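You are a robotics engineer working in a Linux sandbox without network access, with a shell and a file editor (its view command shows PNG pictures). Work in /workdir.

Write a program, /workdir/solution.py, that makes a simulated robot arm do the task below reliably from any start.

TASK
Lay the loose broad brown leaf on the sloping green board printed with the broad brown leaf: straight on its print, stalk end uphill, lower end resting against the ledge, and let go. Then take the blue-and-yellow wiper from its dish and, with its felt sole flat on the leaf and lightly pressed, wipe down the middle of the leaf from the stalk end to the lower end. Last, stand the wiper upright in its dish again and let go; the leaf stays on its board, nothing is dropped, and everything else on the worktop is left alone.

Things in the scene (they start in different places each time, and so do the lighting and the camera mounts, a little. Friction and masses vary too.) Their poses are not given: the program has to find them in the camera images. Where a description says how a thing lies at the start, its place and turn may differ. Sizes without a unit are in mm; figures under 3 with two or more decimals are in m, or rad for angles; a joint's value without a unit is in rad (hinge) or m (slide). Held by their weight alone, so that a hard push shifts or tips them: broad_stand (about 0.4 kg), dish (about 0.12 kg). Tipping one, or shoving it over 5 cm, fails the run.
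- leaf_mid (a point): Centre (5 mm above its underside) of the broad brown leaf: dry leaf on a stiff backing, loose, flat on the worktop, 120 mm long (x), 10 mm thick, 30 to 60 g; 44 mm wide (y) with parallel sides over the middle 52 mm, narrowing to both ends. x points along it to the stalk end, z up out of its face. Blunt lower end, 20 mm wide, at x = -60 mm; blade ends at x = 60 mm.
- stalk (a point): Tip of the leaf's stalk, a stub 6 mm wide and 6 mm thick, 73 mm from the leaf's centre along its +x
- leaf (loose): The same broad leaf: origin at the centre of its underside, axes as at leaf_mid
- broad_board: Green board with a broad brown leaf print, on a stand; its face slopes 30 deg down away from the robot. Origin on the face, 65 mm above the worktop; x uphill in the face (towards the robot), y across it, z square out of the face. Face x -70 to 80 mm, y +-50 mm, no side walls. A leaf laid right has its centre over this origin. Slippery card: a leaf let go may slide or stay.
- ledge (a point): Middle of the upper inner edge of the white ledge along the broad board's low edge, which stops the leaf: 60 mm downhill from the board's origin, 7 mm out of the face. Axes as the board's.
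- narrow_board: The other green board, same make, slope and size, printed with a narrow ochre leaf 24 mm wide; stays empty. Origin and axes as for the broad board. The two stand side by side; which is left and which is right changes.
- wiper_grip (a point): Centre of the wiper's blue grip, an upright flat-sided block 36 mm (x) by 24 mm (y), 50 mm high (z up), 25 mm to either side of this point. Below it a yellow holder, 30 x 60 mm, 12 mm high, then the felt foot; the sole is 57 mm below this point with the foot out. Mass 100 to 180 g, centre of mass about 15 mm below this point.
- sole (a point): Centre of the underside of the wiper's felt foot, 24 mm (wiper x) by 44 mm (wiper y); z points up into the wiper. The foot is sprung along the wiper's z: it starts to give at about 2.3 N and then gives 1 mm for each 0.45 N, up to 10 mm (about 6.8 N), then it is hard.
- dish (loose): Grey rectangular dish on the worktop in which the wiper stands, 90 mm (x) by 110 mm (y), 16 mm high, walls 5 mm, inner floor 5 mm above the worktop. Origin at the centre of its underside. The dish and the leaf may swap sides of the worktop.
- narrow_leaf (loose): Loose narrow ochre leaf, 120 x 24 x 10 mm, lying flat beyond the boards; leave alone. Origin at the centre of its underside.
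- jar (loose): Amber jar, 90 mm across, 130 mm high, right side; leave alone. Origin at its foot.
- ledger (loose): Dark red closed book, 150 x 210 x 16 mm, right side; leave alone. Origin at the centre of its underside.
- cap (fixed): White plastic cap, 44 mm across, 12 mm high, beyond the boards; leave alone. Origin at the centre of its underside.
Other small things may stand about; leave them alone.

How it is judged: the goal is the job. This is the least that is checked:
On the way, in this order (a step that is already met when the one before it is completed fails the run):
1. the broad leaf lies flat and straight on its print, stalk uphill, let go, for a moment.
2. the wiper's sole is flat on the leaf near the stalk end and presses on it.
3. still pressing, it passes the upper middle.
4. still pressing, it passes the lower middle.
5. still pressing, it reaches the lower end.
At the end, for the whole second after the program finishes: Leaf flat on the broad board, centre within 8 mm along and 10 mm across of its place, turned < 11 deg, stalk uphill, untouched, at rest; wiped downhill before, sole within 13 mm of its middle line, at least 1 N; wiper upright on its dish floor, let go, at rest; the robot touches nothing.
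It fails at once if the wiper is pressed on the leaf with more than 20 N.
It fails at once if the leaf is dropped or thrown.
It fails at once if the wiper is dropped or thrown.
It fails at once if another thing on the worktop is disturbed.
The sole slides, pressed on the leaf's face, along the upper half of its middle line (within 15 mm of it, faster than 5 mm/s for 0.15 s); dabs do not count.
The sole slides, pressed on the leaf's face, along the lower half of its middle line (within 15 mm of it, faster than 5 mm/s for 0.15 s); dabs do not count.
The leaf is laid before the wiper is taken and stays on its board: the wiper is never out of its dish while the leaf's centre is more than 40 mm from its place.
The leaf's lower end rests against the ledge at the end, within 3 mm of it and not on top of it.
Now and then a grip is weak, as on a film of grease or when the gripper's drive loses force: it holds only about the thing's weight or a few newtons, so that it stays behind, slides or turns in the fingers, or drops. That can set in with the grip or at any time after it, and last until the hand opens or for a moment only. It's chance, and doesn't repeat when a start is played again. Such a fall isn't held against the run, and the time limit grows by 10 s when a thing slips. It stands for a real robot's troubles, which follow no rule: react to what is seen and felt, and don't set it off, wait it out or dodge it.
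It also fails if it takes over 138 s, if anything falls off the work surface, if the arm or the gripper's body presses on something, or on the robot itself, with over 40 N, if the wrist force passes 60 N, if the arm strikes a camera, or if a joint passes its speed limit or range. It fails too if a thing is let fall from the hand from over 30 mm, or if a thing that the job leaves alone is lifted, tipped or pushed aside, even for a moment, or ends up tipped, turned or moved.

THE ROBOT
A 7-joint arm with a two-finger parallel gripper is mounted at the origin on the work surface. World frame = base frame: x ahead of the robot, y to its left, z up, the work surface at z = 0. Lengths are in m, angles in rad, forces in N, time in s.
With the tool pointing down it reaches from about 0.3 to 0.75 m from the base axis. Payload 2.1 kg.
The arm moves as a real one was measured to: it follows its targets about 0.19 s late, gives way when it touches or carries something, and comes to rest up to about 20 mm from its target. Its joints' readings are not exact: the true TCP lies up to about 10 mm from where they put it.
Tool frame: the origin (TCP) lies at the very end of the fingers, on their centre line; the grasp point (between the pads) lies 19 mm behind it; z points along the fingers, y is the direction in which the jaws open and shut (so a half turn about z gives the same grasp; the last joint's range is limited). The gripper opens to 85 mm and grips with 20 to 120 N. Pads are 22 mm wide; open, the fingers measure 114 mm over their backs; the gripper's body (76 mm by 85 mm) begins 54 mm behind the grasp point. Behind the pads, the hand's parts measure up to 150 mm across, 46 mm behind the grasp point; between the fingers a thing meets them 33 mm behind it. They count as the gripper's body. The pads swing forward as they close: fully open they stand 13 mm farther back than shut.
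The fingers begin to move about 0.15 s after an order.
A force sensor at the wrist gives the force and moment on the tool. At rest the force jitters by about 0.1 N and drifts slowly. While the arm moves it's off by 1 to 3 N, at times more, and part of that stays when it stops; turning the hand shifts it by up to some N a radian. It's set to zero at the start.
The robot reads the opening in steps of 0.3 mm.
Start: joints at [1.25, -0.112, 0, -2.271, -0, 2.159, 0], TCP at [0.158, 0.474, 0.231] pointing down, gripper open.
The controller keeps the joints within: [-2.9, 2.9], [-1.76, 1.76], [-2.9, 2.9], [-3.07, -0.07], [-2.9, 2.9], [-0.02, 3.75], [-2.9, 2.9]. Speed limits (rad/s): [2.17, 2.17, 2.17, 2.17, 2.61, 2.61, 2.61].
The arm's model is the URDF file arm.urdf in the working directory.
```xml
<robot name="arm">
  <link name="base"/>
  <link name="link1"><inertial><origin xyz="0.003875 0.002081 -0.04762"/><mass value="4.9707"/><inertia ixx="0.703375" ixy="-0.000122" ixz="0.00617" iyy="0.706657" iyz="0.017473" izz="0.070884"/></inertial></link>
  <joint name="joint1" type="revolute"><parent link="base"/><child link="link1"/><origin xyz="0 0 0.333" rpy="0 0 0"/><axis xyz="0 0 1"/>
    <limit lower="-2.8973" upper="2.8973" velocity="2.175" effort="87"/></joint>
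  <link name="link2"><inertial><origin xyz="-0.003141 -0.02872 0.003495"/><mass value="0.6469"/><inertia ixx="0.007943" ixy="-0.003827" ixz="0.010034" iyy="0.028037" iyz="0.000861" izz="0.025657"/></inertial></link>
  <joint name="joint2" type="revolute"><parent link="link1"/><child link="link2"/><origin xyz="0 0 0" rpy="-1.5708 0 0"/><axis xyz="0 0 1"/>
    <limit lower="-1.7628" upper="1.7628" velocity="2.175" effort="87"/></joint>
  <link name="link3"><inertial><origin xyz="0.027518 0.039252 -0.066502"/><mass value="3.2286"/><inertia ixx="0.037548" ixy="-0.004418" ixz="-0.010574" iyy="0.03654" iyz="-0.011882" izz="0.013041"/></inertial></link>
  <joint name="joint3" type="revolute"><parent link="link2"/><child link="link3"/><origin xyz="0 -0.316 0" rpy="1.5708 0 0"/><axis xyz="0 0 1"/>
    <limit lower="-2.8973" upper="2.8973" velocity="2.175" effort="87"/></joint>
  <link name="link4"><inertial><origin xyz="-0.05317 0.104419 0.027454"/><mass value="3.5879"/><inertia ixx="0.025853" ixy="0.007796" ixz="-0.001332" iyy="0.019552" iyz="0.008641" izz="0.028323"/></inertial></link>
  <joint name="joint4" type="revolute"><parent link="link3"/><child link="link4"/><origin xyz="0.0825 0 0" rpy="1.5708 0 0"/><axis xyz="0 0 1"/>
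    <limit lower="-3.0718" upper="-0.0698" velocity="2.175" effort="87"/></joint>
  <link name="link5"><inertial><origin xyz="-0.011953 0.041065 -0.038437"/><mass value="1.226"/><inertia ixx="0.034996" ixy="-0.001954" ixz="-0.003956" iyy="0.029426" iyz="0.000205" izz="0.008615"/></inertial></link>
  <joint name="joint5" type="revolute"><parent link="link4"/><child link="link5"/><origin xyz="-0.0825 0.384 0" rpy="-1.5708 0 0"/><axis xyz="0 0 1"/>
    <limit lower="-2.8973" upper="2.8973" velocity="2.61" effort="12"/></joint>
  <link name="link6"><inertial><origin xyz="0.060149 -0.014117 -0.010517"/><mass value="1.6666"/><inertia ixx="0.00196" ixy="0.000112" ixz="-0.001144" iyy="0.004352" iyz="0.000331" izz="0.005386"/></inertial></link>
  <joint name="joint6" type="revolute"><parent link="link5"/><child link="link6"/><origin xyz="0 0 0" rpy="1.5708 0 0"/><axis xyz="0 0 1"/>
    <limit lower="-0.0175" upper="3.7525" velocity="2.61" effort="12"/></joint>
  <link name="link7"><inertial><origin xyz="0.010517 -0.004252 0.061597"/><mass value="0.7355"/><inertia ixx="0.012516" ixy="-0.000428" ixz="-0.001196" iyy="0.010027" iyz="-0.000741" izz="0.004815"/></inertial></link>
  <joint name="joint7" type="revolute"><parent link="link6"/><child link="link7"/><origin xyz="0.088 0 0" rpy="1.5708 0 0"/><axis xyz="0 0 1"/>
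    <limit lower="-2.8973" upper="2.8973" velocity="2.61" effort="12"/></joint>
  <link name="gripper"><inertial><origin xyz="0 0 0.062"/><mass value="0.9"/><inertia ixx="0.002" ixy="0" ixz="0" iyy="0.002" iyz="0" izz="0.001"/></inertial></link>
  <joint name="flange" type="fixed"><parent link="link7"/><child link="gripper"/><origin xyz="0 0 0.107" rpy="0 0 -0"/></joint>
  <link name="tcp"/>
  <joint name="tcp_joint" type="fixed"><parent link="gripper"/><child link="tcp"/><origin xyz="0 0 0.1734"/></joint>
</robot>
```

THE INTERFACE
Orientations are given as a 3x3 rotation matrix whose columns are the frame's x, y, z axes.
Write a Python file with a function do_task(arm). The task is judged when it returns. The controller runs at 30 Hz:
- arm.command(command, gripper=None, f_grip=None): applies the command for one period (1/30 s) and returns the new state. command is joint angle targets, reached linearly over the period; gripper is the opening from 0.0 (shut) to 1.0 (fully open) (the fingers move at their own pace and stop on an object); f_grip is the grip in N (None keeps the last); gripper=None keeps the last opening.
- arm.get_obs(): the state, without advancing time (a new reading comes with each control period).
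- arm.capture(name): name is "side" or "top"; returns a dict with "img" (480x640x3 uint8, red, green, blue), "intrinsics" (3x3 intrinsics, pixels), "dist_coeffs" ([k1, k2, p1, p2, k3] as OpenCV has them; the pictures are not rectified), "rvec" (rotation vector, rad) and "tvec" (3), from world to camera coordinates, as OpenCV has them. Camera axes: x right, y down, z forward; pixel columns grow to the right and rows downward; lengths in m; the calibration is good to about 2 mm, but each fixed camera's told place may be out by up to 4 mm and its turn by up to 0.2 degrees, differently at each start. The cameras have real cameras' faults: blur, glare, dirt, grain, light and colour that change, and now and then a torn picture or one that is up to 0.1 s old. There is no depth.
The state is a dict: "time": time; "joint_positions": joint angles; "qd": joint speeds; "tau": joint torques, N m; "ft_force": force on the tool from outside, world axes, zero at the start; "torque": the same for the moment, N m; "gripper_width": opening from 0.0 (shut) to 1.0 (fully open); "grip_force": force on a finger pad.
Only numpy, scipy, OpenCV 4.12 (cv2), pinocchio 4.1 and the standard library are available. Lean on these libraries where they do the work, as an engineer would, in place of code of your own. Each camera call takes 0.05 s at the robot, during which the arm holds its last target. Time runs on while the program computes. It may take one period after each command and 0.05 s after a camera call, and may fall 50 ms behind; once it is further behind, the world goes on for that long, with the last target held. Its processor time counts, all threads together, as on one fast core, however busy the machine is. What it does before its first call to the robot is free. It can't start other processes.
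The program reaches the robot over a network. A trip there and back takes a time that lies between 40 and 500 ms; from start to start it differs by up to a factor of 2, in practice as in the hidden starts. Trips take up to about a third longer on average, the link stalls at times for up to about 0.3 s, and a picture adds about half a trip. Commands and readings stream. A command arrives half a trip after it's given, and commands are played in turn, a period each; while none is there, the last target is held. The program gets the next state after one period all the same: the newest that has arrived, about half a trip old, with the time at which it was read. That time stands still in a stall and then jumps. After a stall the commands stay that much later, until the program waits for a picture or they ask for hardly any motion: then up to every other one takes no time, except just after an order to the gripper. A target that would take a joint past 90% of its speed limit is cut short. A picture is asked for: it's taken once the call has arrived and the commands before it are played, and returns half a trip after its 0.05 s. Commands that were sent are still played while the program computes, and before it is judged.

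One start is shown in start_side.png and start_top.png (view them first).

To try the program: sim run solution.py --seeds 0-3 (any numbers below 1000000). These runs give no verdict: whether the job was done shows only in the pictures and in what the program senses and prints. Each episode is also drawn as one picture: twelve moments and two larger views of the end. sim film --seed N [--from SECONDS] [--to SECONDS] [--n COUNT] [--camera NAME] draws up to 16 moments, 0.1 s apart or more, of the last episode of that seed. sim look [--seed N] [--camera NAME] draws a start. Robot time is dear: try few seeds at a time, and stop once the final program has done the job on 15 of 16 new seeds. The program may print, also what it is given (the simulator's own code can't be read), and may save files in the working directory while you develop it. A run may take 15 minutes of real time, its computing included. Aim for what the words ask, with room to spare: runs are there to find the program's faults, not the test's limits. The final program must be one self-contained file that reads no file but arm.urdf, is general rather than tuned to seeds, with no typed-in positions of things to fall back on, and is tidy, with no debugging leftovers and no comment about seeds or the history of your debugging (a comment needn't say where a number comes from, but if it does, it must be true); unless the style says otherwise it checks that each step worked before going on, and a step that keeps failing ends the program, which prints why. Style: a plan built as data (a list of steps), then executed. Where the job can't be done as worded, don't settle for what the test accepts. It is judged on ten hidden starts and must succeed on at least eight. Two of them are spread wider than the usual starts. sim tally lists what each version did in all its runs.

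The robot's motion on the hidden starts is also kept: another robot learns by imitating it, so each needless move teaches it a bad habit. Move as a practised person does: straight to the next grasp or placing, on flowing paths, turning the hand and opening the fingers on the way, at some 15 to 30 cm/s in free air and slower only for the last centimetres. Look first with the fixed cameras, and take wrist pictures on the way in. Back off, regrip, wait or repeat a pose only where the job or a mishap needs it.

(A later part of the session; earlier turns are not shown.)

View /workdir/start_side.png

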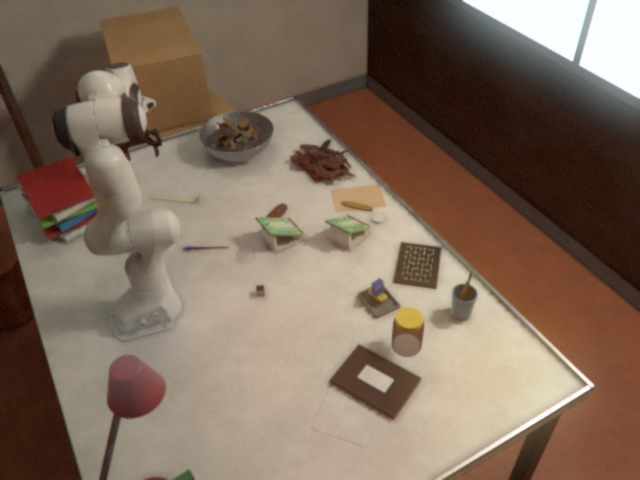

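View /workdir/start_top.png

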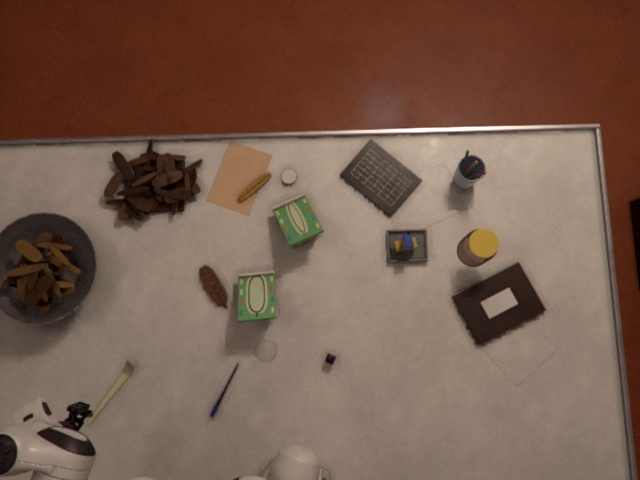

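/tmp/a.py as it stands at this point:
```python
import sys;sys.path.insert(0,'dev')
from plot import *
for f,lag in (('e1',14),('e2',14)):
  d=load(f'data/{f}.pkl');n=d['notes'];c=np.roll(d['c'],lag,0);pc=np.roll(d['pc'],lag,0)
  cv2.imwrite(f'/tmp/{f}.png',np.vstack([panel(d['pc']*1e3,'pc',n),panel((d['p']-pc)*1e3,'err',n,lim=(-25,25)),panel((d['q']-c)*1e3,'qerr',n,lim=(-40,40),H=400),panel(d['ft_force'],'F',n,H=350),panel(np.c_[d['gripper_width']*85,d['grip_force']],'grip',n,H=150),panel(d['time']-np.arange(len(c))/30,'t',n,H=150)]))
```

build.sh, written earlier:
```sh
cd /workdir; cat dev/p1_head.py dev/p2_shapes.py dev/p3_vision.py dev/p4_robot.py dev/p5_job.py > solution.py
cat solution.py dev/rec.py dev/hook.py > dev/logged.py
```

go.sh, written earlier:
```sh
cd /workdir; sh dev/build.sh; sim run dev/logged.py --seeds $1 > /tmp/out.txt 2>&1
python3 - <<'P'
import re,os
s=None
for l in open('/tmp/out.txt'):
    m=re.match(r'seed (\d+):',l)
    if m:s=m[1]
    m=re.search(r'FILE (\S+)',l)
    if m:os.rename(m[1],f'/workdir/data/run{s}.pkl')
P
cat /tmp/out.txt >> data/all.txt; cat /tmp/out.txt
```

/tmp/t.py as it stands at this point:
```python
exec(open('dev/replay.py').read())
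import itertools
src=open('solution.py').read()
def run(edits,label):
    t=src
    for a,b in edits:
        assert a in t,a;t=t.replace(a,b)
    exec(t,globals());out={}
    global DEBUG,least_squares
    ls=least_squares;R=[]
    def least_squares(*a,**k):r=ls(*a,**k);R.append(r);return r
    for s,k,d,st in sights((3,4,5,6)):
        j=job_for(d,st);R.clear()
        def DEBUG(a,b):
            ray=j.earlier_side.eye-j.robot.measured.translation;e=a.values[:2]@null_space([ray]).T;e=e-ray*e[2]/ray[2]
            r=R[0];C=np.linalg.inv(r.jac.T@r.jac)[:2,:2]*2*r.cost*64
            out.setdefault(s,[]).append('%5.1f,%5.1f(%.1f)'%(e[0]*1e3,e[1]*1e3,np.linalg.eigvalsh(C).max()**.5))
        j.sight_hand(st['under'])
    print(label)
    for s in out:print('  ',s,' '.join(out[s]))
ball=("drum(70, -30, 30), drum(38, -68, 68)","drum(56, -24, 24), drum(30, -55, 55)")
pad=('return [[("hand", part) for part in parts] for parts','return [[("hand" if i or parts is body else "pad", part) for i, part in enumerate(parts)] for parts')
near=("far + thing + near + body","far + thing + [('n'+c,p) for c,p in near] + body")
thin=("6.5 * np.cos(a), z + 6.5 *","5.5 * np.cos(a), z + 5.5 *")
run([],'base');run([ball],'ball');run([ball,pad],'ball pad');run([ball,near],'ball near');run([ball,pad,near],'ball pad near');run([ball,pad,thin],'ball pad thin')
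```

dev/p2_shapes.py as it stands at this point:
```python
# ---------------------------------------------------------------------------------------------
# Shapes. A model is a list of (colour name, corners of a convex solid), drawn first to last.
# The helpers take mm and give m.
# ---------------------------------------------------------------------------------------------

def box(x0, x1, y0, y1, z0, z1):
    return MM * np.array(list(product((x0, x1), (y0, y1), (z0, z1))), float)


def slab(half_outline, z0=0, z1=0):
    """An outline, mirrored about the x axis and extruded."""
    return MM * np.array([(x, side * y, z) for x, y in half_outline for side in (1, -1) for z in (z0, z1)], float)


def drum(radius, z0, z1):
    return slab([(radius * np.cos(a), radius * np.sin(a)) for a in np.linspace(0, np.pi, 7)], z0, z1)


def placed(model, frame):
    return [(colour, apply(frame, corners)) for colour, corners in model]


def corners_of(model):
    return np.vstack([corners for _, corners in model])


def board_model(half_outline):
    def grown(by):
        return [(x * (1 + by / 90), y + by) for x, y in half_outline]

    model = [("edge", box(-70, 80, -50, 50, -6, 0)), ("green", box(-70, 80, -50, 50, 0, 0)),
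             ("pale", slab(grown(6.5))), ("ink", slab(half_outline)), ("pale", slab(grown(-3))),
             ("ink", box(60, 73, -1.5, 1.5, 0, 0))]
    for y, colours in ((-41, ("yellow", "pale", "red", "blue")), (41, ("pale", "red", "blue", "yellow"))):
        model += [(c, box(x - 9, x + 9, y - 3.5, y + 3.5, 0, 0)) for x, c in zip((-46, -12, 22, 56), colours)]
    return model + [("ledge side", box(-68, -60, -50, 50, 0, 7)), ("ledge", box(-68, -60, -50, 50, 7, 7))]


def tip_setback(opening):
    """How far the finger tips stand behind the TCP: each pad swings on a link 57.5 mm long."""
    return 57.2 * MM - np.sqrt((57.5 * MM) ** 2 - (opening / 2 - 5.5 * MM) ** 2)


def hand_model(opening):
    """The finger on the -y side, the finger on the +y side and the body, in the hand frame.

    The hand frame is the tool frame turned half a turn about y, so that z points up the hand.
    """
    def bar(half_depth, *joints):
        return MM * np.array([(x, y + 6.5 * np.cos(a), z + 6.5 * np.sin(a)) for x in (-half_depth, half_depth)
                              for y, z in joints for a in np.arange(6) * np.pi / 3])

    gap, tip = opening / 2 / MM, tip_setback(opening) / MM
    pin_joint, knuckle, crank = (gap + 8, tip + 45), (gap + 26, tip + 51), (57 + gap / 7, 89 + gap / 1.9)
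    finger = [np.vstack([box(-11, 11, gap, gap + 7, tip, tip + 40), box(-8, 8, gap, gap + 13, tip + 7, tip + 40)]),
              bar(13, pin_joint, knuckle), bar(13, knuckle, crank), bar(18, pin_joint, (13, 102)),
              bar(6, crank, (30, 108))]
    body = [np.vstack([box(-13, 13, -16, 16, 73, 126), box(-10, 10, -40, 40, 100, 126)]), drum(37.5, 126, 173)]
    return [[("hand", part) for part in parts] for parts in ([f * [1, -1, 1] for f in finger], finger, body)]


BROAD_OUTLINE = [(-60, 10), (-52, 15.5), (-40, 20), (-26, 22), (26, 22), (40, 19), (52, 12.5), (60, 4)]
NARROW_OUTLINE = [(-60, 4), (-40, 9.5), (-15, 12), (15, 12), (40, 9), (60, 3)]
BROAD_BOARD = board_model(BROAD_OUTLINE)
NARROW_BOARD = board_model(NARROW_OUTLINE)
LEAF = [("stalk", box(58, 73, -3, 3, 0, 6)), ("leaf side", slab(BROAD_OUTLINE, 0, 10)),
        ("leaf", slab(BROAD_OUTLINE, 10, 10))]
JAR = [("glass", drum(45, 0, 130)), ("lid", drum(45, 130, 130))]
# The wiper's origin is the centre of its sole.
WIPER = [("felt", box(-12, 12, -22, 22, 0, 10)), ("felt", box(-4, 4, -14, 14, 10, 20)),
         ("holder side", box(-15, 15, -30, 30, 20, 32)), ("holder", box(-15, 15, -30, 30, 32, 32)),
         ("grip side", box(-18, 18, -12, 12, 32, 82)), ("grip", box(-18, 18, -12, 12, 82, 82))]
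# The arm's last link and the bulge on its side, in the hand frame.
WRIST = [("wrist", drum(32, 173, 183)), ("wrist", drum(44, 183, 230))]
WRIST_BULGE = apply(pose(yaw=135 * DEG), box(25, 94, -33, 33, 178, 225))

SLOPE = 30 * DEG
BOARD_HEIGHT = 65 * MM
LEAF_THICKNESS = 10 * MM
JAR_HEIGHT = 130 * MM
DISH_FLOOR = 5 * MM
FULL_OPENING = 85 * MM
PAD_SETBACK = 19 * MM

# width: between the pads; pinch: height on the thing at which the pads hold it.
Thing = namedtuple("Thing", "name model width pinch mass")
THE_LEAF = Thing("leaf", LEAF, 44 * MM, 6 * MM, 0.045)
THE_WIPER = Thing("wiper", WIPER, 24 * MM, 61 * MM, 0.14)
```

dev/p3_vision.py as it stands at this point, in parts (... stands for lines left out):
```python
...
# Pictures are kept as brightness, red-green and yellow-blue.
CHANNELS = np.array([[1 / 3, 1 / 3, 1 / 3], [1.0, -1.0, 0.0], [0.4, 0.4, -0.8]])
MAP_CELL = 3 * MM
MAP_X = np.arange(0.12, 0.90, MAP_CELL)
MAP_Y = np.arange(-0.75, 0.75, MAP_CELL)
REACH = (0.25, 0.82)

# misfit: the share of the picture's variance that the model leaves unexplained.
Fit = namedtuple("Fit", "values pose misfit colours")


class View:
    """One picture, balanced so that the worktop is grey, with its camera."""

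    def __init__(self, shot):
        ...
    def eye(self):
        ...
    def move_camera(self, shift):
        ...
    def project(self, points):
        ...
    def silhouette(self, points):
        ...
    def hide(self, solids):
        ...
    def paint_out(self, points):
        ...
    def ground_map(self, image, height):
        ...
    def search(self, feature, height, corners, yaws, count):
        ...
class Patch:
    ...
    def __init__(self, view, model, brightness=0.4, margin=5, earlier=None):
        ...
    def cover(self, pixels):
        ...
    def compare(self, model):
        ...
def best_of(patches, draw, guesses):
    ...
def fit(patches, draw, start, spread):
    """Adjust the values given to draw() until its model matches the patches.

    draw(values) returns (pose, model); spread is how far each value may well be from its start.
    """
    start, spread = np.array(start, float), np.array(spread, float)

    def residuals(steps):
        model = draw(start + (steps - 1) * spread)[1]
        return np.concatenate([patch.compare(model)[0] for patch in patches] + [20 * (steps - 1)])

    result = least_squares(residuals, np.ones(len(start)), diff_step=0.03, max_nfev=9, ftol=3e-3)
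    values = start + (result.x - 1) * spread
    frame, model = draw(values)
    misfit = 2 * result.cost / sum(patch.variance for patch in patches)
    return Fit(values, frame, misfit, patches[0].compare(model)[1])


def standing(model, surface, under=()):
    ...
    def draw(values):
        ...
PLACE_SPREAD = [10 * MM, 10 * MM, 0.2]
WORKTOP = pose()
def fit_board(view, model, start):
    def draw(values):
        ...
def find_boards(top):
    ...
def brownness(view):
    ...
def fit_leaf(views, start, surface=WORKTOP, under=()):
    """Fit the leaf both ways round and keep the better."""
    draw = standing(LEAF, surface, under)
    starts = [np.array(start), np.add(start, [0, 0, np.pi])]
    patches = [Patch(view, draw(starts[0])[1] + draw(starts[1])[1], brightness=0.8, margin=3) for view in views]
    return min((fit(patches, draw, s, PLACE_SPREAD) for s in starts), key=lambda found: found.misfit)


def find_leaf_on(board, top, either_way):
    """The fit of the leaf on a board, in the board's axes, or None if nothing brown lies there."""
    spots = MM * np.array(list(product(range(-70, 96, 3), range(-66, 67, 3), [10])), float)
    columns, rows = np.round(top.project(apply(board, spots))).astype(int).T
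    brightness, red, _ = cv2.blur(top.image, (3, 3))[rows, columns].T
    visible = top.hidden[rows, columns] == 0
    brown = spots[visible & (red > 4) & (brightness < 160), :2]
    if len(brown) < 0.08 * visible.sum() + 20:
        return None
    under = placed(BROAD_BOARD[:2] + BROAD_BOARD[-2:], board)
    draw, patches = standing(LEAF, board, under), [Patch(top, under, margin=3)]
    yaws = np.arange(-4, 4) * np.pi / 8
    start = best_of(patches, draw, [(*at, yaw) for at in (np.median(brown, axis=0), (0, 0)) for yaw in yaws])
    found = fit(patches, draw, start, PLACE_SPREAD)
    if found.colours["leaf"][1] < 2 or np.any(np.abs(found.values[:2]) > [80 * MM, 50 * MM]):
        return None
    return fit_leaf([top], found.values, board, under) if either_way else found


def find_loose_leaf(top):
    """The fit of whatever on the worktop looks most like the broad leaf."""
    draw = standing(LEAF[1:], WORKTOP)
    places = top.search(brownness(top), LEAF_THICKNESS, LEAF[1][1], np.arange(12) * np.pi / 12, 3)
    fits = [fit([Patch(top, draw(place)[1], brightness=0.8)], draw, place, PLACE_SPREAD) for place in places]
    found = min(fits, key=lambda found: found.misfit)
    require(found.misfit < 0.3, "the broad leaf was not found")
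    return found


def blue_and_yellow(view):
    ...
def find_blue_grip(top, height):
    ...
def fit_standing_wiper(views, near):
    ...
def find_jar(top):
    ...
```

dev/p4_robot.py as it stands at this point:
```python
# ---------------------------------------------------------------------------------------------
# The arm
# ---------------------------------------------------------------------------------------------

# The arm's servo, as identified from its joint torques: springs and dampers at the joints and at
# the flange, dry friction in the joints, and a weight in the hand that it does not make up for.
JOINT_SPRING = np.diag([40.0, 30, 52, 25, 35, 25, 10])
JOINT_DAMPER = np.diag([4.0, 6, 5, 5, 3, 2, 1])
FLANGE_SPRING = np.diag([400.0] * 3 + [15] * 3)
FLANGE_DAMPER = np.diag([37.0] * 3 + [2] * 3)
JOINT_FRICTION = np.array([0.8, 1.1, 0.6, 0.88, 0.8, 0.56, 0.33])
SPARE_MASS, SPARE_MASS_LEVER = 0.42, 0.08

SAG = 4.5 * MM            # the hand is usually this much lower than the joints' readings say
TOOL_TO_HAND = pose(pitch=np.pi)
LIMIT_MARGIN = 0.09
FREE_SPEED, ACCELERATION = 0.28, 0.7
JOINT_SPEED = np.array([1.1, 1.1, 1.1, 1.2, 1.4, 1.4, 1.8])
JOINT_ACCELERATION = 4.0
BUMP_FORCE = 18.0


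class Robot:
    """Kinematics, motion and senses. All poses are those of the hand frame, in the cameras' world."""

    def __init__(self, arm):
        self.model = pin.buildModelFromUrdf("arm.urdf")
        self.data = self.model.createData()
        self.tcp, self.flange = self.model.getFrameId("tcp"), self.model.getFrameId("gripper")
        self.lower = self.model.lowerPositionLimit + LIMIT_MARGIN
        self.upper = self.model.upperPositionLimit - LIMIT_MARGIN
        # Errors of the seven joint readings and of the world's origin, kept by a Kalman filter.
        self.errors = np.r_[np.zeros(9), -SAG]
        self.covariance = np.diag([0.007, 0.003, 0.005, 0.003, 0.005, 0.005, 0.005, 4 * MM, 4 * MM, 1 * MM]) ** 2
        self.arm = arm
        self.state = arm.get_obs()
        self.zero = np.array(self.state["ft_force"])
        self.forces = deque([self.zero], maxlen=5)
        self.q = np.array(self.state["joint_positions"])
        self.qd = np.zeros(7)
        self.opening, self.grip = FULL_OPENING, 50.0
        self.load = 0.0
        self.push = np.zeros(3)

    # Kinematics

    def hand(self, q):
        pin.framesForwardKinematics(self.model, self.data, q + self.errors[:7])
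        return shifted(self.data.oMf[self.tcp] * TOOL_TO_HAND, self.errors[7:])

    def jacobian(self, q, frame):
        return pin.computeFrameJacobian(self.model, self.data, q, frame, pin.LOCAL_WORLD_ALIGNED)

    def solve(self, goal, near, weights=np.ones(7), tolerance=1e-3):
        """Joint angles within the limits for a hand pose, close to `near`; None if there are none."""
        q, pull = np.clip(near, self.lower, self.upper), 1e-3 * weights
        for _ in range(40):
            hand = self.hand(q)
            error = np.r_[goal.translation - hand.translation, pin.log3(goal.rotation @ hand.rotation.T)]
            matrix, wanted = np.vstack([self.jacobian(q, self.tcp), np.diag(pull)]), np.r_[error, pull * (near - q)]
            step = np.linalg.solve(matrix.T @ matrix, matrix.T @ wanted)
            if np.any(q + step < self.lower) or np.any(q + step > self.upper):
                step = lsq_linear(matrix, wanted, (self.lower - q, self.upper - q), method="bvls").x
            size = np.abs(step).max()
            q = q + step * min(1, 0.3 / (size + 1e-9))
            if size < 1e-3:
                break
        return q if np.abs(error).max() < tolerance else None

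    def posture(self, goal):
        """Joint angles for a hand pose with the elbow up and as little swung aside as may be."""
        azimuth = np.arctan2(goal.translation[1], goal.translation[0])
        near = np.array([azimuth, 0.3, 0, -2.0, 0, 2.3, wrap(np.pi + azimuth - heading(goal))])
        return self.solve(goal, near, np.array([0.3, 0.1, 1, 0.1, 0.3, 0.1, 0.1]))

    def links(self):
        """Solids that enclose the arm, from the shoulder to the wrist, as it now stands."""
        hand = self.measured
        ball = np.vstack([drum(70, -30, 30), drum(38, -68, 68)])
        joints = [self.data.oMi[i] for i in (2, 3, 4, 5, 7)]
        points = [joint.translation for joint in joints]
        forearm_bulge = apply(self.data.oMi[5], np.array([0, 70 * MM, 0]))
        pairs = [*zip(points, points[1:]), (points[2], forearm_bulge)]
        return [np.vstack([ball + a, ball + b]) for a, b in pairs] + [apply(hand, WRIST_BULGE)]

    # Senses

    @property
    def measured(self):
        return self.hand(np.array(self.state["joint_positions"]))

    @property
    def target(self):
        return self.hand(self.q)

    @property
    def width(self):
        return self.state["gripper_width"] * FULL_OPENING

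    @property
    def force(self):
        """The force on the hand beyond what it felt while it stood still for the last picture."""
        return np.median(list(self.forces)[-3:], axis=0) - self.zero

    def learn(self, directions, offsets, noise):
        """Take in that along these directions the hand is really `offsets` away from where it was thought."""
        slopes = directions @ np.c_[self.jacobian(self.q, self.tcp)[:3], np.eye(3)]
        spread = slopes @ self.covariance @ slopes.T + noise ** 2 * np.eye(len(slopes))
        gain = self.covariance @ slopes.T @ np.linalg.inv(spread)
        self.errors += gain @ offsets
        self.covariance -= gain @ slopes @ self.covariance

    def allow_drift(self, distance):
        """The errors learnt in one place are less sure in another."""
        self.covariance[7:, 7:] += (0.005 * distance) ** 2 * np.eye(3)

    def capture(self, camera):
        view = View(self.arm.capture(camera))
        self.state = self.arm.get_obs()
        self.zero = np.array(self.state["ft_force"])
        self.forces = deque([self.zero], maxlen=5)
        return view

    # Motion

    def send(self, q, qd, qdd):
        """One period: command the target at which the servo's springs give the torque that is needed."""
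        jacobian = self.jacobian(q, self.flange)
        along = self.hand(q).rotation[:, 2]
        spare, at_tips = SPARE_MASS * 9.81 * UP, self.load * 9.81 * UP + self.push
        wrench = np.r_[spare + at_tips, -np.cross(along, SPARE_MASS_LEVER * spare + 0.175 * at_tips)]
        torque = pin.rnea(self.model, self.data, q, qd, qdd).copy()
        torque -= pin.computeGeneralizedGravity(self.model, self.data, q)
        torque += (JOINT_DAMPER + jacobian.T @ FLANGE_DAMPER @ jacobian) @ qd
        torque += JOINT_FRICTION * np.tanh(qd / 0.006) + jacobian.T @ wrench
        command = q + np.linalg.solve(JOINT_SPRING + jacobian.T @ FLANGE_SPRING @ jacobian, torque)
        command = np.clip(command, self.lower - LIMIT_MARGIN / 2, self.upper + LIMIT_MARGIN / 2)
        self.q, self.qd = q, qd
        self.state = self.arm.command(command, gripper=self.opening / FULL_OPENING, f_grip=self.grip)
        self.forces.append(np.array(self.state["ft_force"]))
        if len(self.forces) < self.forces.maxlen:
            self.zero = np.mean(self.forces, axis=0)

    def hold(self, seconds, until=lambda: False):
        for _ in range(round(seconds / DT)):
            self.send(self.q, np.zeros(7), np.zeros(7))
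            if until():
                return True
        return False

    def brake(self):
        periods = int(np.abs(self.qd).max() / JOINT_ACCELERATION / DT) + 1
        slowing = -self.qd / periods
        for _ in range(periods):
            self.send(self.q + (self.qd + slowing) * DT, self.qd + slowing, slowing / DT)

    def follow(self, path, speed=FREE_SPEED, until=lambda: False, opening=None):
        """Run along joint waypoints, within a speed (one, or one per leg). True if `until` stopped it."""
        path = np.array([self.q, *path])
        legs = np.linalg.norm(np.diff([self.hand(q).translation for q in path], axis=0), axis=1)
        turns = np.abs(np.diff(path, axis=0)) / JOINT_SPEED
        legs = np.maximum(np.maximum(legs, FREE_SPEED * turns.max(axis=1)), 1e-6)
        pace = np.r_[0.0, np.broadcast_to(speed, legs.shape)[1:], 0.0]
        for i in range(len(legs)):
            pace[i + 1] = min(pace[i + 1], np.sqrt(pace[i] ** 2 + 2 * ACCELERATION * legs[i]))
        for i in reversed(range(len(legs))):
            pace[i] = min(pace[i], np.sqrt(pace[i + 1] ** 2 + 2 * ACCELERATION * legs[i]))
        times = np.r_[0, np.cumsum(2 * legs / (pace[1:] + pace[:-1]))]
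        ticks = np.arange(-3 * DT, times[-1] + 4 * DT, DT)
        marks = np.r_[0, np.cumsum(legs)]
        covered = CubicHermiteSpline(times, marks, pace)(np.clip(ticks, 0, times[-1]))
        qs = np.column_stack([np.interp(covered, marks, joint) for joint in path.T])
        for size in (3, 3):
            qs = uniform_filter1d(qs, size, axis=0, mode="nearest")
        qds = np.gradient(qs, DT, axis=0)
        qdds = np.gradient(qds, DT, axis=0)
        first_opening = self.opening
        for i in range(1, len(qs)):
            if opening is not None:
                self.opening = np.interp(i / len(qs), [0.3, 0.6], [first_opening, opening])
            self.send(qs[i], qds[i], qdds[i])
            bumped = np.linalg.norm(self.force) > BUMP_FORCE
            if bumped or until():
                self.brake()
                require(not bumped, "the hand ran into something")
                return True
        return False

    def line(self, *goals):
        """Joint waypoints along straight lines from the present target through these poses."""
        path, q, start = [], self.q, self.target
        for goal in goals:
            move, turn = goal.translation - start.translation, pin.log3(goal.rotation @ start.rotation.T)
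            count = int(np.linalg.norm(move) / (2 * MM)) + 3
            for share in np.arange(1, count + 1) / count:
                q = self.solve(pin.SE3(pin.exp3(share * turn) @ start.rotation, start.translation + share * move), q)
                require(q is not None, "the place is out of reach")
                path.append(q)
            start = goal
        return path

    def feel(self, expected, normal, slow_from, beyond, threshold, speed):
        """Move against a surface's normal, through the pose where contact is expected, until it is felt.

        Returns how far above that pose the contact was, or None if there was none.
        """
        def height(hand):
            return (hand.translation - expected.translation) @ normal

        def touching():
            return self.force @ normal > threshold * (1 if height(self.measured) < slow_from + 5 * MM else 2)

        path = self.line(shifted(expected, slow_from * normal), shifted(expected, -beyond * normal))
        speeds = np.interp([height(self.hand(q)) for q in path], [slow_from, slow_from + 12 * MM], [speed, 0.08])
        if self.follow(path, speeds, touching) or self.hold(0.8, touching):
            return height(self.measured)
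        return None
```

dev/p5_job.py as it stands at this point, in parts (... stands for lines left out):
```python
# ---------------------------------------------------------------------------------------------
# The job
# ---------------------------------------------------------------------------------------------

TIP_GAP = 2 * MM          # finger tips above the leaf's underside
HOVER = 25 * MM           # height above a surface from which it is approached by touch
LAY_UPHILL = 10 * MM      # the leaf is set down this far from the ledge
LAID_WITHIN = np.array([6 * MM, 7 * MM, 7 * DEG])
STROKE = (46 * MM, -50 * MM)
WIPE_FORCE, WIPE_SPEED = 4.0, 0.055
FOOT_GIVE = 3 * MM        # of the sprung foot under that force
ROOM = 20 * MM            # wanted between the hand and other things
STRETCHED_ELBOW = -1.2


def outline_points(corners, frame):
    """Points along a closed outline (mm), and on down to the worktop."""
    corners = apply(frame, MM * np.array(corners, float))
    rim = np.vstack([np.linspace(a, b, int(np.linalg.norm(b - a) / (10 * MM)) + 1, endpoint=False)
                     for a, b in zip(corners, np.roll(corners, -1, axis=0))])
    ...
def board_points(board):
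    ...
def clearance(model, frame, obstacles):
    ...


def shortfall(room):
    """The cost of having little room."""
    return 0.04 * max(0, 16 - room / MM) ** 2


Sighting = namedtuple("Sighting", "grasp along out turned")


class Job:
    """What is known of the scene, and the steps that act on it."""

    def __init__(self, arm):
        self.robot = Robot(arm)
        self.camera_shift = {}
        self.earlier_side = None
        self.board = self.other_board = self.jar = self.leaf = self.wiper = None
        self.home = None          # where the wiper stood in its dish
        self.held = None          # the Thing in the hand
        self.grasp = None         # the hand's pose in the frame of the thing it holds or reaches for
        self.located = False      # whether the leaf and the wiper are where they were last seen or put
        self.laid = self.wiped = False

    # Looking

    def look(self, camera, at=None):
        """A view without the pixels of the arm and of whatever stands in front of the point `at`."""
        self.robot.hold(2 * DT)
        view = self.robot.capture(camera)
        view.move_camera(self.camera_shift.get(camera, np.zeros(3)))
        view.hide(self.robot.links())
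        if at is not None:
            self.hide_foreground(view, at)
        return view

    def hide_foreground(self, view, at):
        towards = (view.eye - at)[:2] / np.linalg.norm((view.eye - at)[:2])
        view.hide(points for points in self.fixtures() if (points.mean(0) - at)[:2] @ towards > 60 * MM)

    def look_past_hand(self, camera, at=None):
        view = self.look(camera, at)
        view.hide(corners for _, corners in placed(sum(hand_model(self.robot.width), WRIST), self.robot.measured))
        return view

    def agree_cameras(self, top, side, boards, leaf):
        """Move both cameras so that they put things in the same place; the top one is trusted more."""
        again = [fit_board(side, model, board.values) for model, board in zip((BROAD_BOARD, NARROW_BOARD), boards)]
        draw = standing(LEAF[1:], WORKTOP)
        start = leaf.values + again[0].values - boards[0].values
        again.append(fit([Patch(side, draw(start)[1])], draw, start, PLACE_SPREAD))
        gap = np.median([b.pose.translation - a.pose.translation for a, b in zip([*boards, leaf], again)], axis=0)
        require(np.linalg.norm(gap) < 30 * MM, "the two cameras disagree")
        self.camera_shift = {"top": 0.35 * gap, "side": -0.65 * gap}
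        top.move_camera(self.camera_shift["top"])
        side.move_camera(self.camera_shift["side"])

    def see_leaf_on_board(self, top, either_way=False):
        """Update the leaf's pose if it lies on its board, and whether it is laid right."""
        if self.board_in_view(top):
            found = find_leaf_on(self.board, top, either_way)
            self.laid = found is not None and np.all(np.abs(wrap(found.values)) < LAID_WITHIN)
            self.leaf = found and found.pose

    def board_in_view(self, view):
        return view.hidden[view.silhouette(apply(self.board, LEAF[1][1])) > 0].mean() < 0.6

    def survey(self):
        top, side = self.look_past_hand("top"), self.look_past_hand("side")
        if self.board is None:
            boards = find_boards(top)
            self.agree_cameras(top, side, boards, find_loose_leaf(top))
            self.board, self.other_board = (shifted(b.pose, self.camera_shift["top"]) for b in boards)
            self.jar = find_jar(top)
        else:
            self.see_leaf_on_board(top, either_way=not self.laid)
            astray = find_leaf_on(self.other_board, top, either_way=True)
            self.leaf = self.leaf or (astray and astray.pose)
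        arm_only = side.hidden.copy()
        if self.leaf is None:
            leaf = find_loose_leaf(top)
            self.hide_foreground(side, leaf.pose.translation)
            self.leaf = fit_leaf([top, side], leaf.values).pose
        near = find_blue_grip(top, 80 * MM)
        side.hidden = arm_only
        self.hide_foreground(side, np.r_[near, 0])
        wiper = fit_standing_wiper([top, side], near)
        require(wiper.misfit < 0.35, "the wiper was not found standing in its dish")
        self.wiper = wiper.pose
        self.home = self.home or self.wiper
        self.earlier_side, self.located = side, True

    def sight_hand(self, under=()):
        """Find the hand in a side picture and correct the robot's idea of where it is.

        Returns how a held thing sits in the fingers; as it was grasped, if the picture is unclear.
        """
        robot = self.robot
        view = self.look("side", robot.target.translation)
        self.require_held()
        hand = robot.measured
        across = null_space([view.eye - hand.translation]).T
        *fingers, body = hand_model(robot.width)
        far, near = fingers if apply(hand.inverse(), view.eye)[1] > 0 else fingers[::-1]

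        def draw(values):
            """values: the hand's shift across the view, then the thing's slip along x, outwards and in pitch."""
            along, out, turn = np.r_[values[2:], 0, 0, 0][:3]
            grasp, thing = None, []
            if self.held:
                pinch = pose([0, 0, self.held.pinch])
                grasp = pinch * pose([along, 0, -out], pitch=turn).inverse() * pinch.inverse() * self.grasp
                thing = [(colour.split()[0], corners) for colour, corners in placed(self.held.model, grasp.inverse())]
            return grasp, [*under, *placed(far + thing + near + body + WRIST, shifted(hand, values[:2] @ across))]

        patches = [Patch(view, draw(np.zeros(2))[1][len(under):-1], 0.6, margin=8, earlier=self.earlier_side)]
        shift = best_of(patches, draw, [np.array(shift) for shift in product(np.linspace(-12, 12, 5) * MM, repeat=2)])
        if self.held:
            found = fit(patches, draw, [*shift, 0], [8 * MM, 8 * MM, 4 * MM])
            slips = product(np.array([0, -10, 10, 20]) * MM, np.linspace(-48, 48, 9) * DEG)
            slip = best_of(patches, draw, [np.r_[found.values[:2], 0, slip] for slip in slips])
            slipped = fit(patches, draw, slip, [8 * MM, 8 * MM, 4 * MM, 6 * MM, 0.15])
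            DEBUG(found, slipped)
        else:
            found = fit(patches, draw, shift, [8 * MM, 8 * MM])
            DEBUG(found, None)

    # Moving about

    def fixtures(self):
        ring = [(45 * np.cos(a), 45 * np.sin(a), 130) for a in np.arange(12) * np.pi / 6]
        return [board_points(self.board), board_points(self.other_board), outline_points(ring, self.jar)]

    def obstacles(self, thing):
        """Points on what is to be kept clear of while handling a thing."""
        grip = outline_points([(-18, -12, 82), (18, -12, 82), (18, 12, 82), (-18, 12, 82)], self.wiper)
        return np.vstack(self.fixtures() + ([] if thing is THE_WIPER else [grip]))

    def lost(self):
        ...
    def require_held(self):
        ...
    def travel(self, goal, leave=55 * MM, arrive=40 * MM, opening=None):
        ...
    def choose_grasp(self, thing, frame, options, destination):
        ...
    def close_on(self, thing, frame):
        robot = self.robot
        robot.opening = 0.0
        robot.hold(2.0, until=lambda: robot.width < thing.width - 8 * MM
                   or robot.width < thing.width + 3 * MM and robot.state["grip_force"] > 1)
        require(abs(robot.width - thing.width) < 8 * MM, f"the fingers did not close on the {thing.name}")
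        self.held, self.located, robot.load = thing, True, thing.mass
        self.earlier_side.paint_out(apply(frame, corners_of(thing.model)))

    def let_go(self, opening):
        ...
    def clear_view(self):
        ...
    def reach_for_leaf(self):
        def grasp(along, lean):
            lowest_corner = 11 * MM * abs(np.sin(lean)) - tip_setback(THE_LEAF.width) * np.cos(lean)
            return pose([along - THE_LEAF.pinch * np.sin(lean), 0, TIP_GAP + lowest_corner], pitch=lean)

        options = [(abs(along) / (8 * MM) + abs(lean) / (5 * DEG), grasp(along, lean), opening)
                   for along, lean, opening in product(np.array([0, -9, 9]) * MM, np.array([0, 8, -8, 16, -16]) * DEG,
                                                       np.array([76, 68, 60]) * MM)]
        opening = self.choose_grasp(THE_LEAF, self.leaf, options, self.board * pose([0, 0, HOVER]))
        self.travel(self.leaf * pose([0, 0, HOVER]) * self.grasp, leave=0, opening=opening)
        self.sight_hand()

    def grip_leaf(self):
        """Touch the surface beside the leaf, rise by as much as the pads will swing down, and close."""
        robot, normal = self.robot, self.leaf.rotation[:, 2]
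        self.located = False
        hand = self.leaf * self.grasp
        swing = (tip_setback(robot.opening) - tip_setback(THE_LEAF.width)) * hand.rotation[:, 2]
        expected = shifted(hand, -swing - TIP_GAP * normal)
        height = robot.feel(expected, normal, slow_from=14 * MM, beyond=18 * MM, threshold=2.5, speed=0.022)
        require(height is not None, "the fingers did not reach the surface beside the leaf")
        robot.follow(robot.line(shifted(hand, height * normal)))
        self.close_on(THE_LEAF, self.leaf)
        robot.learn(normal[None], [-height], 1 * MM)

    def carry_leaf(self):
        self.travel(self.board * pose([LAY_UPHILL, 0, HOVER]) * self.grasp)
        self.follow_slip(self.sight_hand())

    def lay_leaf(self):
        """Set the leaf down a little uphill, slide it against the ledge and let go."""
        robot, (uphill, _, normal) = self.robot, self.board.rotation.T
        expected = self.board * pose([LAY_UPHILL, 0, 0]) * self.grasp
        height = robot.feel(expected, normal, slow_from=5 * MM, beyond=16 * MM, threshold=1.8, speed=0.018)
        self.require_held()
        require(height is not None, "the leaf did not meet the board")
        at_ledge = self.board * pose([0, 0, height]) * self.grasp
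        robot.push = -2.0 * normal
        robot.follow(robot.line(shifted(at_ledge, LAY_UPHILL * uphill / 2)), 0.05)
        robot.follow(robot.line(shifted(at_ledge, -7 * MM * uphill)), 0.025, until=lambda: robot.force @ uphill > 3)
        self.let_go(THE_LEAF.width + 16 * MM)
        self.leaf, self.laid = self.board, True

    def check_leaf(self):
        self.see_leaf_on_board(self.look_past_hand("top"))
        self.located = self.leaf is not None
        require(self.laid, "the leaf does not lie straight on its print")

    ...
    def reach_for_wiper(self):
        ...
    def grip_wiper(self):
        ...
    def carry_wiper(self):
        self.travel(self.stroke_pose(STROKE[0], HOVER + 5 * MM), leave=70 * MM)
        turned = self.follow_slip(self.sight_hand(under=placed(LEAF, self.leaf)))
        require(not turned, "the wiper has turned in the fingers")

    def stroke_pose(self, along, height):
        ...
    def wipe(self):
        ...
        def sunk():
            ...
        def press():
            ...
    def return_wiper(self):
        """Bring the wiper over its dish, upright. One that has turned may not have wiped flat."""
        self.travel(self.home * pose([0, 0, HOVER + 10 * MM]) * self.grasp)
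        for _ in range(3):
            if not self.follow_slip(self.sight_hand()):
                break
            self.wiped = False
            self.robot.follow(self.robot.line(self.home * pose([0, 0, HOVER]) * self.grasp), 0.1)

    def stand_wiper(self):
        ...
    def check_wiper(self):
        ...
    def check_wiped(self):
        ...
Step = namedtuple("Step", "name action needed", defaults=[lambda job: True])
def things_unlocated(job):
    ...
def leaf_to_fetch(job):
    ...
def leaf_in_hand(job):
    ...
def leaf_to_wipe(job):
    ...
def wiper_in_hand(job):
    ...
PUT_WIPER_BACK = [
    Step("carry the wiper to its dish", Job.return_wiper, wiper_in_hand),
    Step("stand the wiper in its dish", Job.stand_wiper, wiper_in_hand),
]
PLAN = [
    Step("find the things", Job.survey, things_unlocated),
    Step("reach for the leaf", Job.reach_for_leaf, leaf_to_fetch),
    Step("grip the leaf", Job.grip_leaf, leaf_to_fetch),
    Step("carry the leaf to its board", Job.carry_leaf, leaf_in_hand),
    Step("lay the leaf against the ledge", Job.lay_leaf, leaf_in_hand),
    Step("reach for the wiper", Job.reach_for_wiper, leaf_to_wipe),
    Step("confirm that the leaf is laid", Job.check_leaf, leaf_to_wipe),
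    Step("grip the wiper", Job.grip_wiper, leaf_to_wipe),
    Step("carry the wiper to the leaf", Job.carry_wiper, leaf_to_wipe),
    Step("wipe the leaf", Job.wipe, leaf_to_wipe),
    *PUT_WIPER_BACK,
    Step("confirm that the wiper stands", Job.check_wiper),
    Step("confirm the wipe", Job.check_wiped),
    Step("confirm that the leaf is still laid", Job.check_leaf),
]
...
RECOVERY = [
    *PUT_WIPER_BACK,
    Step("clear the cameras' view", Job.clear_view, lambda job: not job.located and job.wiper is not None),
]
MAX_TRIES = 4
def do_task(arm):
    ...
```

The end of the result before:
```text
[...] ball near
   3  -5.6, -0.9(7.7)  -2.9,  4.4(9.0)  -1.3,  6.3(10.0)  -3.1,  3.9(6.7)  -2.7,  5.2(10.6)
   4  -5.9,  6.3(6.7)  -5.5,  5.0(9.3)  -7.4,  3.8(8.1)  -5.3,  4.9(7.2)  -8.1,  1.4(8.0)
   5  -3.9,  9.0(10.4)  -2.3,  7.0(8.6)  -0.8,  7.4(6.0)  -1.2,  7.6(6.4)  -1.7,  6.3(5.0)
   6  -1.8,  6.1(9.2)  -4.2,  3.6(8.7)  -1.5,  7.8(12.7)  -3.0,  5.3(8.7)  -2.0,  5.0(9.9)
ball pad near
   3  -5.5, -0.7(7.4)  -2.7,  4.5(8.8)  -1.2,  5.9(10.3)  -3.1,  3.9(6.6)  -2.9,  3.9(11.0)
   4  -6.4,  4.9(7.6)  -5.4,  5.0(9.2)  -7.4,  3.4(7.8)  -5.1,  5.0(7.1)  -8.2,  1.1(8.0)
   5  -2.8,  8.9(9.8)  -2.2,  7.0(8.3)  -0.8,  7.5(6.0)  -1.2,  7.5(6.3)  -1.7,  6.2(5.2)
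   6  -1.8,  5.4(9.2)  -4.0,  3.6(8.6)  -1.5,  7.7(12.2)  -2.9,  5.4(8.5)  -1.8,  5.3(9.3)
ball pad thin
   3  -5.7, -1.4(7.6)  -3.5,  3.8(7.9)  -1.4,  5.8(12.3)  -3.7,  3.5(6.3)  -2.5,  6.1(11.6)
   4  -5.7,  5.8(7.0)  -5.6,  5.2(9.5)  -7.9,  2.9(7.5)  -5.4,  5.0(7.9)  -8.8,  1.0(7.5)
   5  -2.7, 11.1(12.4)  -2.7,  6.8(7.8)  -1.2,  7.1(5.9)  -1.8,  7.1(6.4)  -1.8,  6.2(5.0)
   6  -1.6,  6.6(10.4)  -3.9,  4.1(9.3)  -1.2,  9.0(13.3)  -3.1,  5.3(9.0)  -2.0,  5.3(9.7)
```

```bash
cd /workdir; python3 - <<'E'
p='dev/p4_robot.py';s=open(p).read()
s=s.replace("drum(70, -30, 30), drum(38, -68, 68)","drum(58, -25, 25), drum(30, -56, 56)");open(p,'w').write(s)
p='dev/p2_shapes.py';s=open(p).read()
s=s.replace('''    return [[("hand", part) for part in parts] for parts in ([f * [1, -1, 1] for f in finger], finger, body)]
''','''    colours = ["pad"] + 4 * ["finger"]
    return [[(f"{colour} {side}", part * [1, side, 1]) for colour, part in zip(colours, finger)]
            for side in (-1, 1)] + [[("body", part) for part in body]]
''');open(p,'w').write(s)
E
sh dev/build.sh; sed -i '$d' /tmp/t.py; cp /tmp/t.py /tmp/t3.py; echo "run([],'now')" >> /tmp/t3.py; python3 /tmp/t3.py
cat > /tmp/t4.py <<'E'
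exec(open('dev/replay.py').read())
for s,k,d,st in sights((3,4,5,6)):
    if not st['held']:continue
    print(s,k,st['held'],end=': ')
    for out,turn in((0,0),(0,12),(0,-12),(0,25),(0,-25),(10,0),(-12,0),(-12,20)):
        j=job_for(d,st);pi=pose([0,0,j.held.pinch]);j.grasp=pi*pose([0,0,-out*MM],pitch=turn*DEG)*pi.inverse()*j.grasp
        def DEBUG(a,b):print('(%d,%d)>%3.0f %3.0f %3.0f %.2f|'%(out,turn,*(b.values[2:]*[1e3,1e3,57.3]),b.misfit/a.misfit),end='')
        j.sight_hand(st['under'])
    print()
E
OMP_NUM_THREADS=1 python3 /tmp/t4.py
```

```text
now
   3  -5.2, -0.9(7.5)  -3.2,  4.4(8.8)  -0.9,  5.5(10.5)  -3.5,  3.9(6.6)  -2.1,  3.5(11.7)
   4  -6.4,  5.0(7.5)  -5.4,  5.1(9.0)  -7.5,  3.3(7.5)  -5.1,  4.9(7.1)  -8.4,  1.0(8.1)
   5  -3.4,  7.0(10.1)  -2.6,  7.0(8.2)  -2.1,  7.0(5.4)  -1.9,  7.4(6.1)  -3.0,  5.8(4.9)
   6  -1.8,  5.3(9.2)  -4.3,  3.8(8.5)  -1.7,  7.3(10.9)  -3.6,  5.5(8.2)  -1.8,  4.9(8.1)
3 1 leaf: (0,0)> -2   3  -1 0.98|(0,12)> -3   2  11 0.85|(0,-12)> -1   3 -13 0.89|(0,25)> -3   2  24 0.69|(0,-25)> -0   4 -25 0.79|(10,0)> -2  13   1 0.79|(-12,0)> -2  -9  -1 0.88|(-12,20)> -3  -9  21 0.78|
3 3 wiper: (0,0)>  1  -0  -4 0.99|(0,12)>  0  -0   7 0.97|(0,-12)>  0  -0 -16 0.84|(0,25)>  1   0  21 0.79|(0,-25)>  1  -0 -29 0.67|(10,0)> -0  10  -5 0.78|(-12,0)>  1 -12  -4 0.81|(-12,20)>  0 -12  15 0.74|
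3 4 wiper: (0,0)>  2  -5  -4 0.97|(0,12)>  5  -9   7 0.92|(0,-12)>  1  -8 -16 1.00|(0,25)>  1  22  28 0.87|(0,-25)> -0 -10 -28 0.96|(10,0)>  3   0  -5 1.00|(-12,0)>  3 -20  -5 0.95|(-12,20)> -1  16  22 0.77|
4 1 leaf: (0,0)>  3   2  -1 1.00|(0,12)>  3   3  11 0.87|(0,-12)>  3   1 -12 0.93|(0,25)>  1   3  24 0.72|(0,-25)>  3   0 -25 0.85|(10,0)>  2  13  -1 0.87|(-12,0)>  3 -10  -0 0.91|(-12,20)>  1  -8  21 0.82|
4 3 wiper: (0,0)> -2   0   2 1.00|(0,12)> -1  -0  14 0.97|(0,-12)> -2   0 -10 0.97|(0,25)> -1  -1  27 0.88|(0,-25)> -1   1 -23 0.90|(10,0)> -1  10   2 0.94|(-12,0)> -1 -12   2 0.85|(-12,20)> -1 -12  22 0.80|
4 4 wiper: (0,0)>  1  -0   1 1.00|(0,12)>  0  -0  13 0.99|(0,-12)>  0  -1 -11 0.99|(0,25)>  0  -0  24 0.94|(0,-25)>  0  -1 -23 0.96|(10,0)>  0   9   1 0.96|(-12,0)>  1 -12   2 0.90|(-12,20)>  3 -11  26 0.82|
5 1 leaf: (0,0)> -2   7  -5 0.94|(0,12)> -3   6   7 0.86|(0,-12)> -0   7 -16 0.87|(0,25)> -4   5  20 0.70|(0,-25)> -0   9 -31 0.80|(10,0)> -1  17  -5 0.77|(-12,0)> -1  -5  -5 0.95|(-12,20)> -3  -6  15 0.85|
5 3 wiper: (0,0)> -5   1   6 0.99|(0,12)> -4   0  18 0.89|(0,-12)> -4   2  -6 0.96|(0,25)> -5  -1  31 0.72|(0,-25)> -3   3 -19 0.82|(10,0)> -4  11   6 0.83|(-12,0)> -4 -11   7 0.80|(-12,20)> -5 -12  26 0.64|
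5 4 wiper: (0,0)> -1   2   7 1.00|(0,12)> -1   1  19 0.91|(0,-12)> -1   2  -5 0.98|(0,25)> -2   1  32 0.74|(0,-25)> -1   2 -18 0.86|(10,0)> -1  11   7 0.90|(-12,0)> -1 -10   7 0.86|(-12,20)> -1 -11  27 0.67|
6 1 leaf: (0,0)>  0   1  -2 0.99|(0,12)> -0   2  10 0.85|(0,-12)>  1   1 -14 0.86|(0,25)> -1   2  23 0.70|(0,-25)>  1   1 -27 0.75|(10,0)>  0  12  -2 0.87|(-12,0)>  0 -10  -2 0.88|(-12,20)> -1 -10  18 0.80|
6 3 wiper: (0,0)> -0   1  -4 0.99|(0,12)> -0   1   9 0.99|(0,-12)> -1   1 -21 0.91|(0,25)> -0   1  21 0.95|(0,-25)> -1   1 -34 0.81|(10,0)>  0  11  -3 0.90|(-12,0)>  0 -11  -5 0.86|(-12,20)>  0 -11  15 0.80|
6 4 wiper: (0,0)>  0   8  -1 0.93|(0,12)> -1   7  11 0.82|(0,-12)>  2   7 -12 0.79|(0,25)> -3   6  24 0.76|(0,-25)>  3   7 -26 0.76|(10,0)> -0  18  -1 0.89|(-12,0)> -0  -4  -1 0.97|(-12,20)> -2  -5  20 0.74|
```

```bash
cd /workdir; python3 - <<'E'
def rep(s,a,b):
    assert a in s,a
    return s.replace(a,b)
p='dev/p3_vision.py';s=open(p).read()
s=rep(s,'''# misfit: the share of the picture's variance that the model leaves unexplained.
Fit = namedtuple("Fit", "values pose misfit colours")''','''# misfit: the share of the picture's variance that the model leaves unexplained;
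# doubt: a covariance of the values, from how far they can move before the misfit grows by 4 %.
Fit = namedtuple("Fit", "values pose misfit doubt colours")''')
s=rep(s,"    return Fit(values, frame, misfit, patches","    doubt = 0.08 * result.cost * np.linalg.inv(result.jac.T @ result.jac) * np.outer(spread, spread)\n    return Fit(values, frame, misfit, doubt, patches")
a=s.index("def find_leaf_on");b=s.index("def find_loose_leaf");s=s[:a]+s[a:b].replace("top","view")+s[b:]
open(p,'w').write(s)
p='dev/p4_robot.py';s=open(p).read()
s=rep(s,"noise ** 2 * np.eye(len(slopes))","doubt");s=rep(s,"offsets, noise):","offsets, doubt):")
open(p,'w').write(s)
p='dev/p5_job.py';s=open(p).read()
s=rep(s,'''Sighting = namedtuple("Sighting", "grasp along out turned")
''','''def slipped(grasp, thing, along=0.0, out=0.0, turn=0.0):
    """The grasp after the thing has slid along its x, slid out of the fingers and turned in them."""
    pinch = pose([0, 0, thing.pinch])
    return pinch * pose([along, 0, -out], pitch=turn).inverse() * pinch.inverse() * grasp
''')
a=s.index("    def sight_hand");b=s.index("    # Moving about")
s=s[:a]+'''    def sight_hand(self, under=()):
        """Correct the hand's place, and the grasp on what it holds, from a side picture.

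        Returns whether the held thing has turned in the fingers. An unclear picture changes nothing.
        """
        robot = self.robot
        view = self.look("side", robot.target.translation)
        self.require_held()
        hand = shifted(robot.measured, SIGHTING_BIAS * UP)
        across = null_space([view.eye - hand.translation]).T
        *fingers, body = hand_model(robot.width)
        far, near = fingers if apply(hand.inverse(), view.eye)[1] > 0 else fingers[::-1]

        def draw(values):
            """values: the hand's shift across the view, then the held thing's slip."""
            thing = placed(self.held.model, slipped(self.grasp, self.held, *values[2:]).inverse()) if self.held else []
            thing = [(colour.removesuffix(" side"), corners) for colour, corners in thing]
            frame = shifted(hand, values[:2] @ across)
            return frame, [*under, *placed(far + thing + near + body + WRIST, frame)]

        patches = [Patch(view, draw(np.zeros(2))[1][len(under):-1], 0.6, margin=8, earlier=self.earlier_side)]
        start = best_of(patches, draw, np.array(list(product(np.linspace(-12, 12, 5) * MM, repeat=2))))
        spread = [8 * MM, 8 * MM, 4 * MM, 6 * MM, 0.15]
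        if self.held:
            found = fit(patches, draw, [*start, 0], spread[:3])
            slips = product(np.array([0, -10, 10, 20]) * MM, np.linspace(-48, 48, 9) * DEG)
            start = best_of(patches, draw, [np.r_[found.values[:2], 0, slip] for slip in slips])
            loose = fit(patches, draw, start, spread)
            clear = np.abs(loose.values[3:]) > NOTICED_SLIP
            if clear.any() and loose.misfit < 0.99 * found.misfit:
                found = loose._replace(values=loose.values * [1, 1, 1, 1, clear[1]])
        else:
            found = fit(patches, draw, start, spread[:2])
        if found.misfit > 0.3 or np.linalg.norm(found.values[:2]) > 20 * MM:
            return False
        robot.learn(across, found.values[:2], found.doubt[:2, :2])
        if self.held:
            self.grasp = slipped(self.grasp, self.held, *found.values[2:])
        return found.values[4:].any()

'''+s[b:]
a=s.index("    def see_leaf_on_board");b=s.index("    def survey")
s=s[:a]+'''    def see_leaf_on_board(self, view, either_way=False):
        """Note where on its board the leaf lies, if at all, and whether that is right. False if out of view."""
        if view.hidden[view.silhouette(apply(self.board, LEAF[1][1])) > 0].mean() > 0.4:
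            return False
        found = find_leaf_on(self.board, view, either_way)
        self.laid = found is not None and np.all(np.abs(wrap(found.values)) < LAID_WITHIN)
        self.leaf = found and found.pose
        return True

'''+s[b:]
s=rep(s,'''        self.see_leaf_on_board(self.look_past_hand("top"))
        self.located = self.leaf is not None
''','''        for camera in ("top", "side"):
            if self.see_leaf_on_board(self.look_past_hand(camera, self.board.translation)):
                break
        self.located = self.laid
''')
s=rep(s,"        if at is not None:\n","        if at is not None and camera == \"side\":\n")
s=rep(s,"self.follow_slip(self.sight_hand())\n","self.sight_hand()\n")
s=rep(s,'''        turned = self.follow_slip(self.sight_hand(under=placed(LEAF, self.leaf)))
''','''        turned = self.sight_hand(under=placed(LEAF, self.leaf))
''')
s=rep(s,"self.follow_slip(self.sight_hand()):","self.sight_hand():")
s=rep(s,"        self.sight_hand()\n        self.located = False\n","        self.located = False\n")
s=rep(s,"[-height], 1 * MM)","[-height], (1 * MM) ** 2)")
s=rep(s,"slow_from=14 * MM","slow_from=8 * MM")
s=rep(s,'''        robot.follow(robot.line(shifted(at_ledge, LAY_UPHILL * uphill / 2)), 0.05)
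        robot.follow(robot.line(shifted(at_ledge, -7 * MM * uphill)), 0.025, until=lambda: robot.force @ uphill > 3)
''','''        slide = robot.line(shifted(at_ledge, 0.6 * LAY_UPHILL * uphill), shifted(at_ledge, -8 * MM * uphill))
        robot.follow(slide, 0.03, until=lambda: robot.force @ uphill > 3)
''')
s=rep(s,"TIP_GAP = 2 * MM ","TIP_GAP = 3 * MM ")
s=rep(s,"STRETCHED_ELBOW = -1.2\n","STRETCHED_ELBOW = -1.2    # joint 4 beyond this is avoided\nSIGHTING_BIAS = 2 * MM    # the hand is fitted this much too high in side pictures\nNOTICED_SLIP = np.array([9 * MM, 10 * DEG])\n")
s=rep(s,'''        self.held, self.located, robot.load = thing, True, thing.mass
''','''        self.held, self.located, robot.load = thing, True, thing.mass
        short = frame.rotation.T @ (robot.measured.translation - robot.target.translation)
        self.grasp = shifted(self.grasp, short * [1, 0, 1])
''')
open(p,'w').write(s)
E
sh dev/go.sh 109,112,118,116 2>&1 | head -5
```

```text
seed 109: ran (35.68 s, 1.04 s of it while the program computed)
  peaks (forces smoothed over 0.04 s; joint_speed as a share of its limit): {'wrist_N': 9.2, 'joint_speed': 0.7}
  printed:
      0.0 survey    WIPER [ 386.5 -263.3  229.6] 0.068
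       board [607.7 -14.3  65. ] leaf [519.  418.1   0. ] 132 wiper [ 386.5 -263.3    5. ] -130 shift [ 1.2 11.1  0. ]
```

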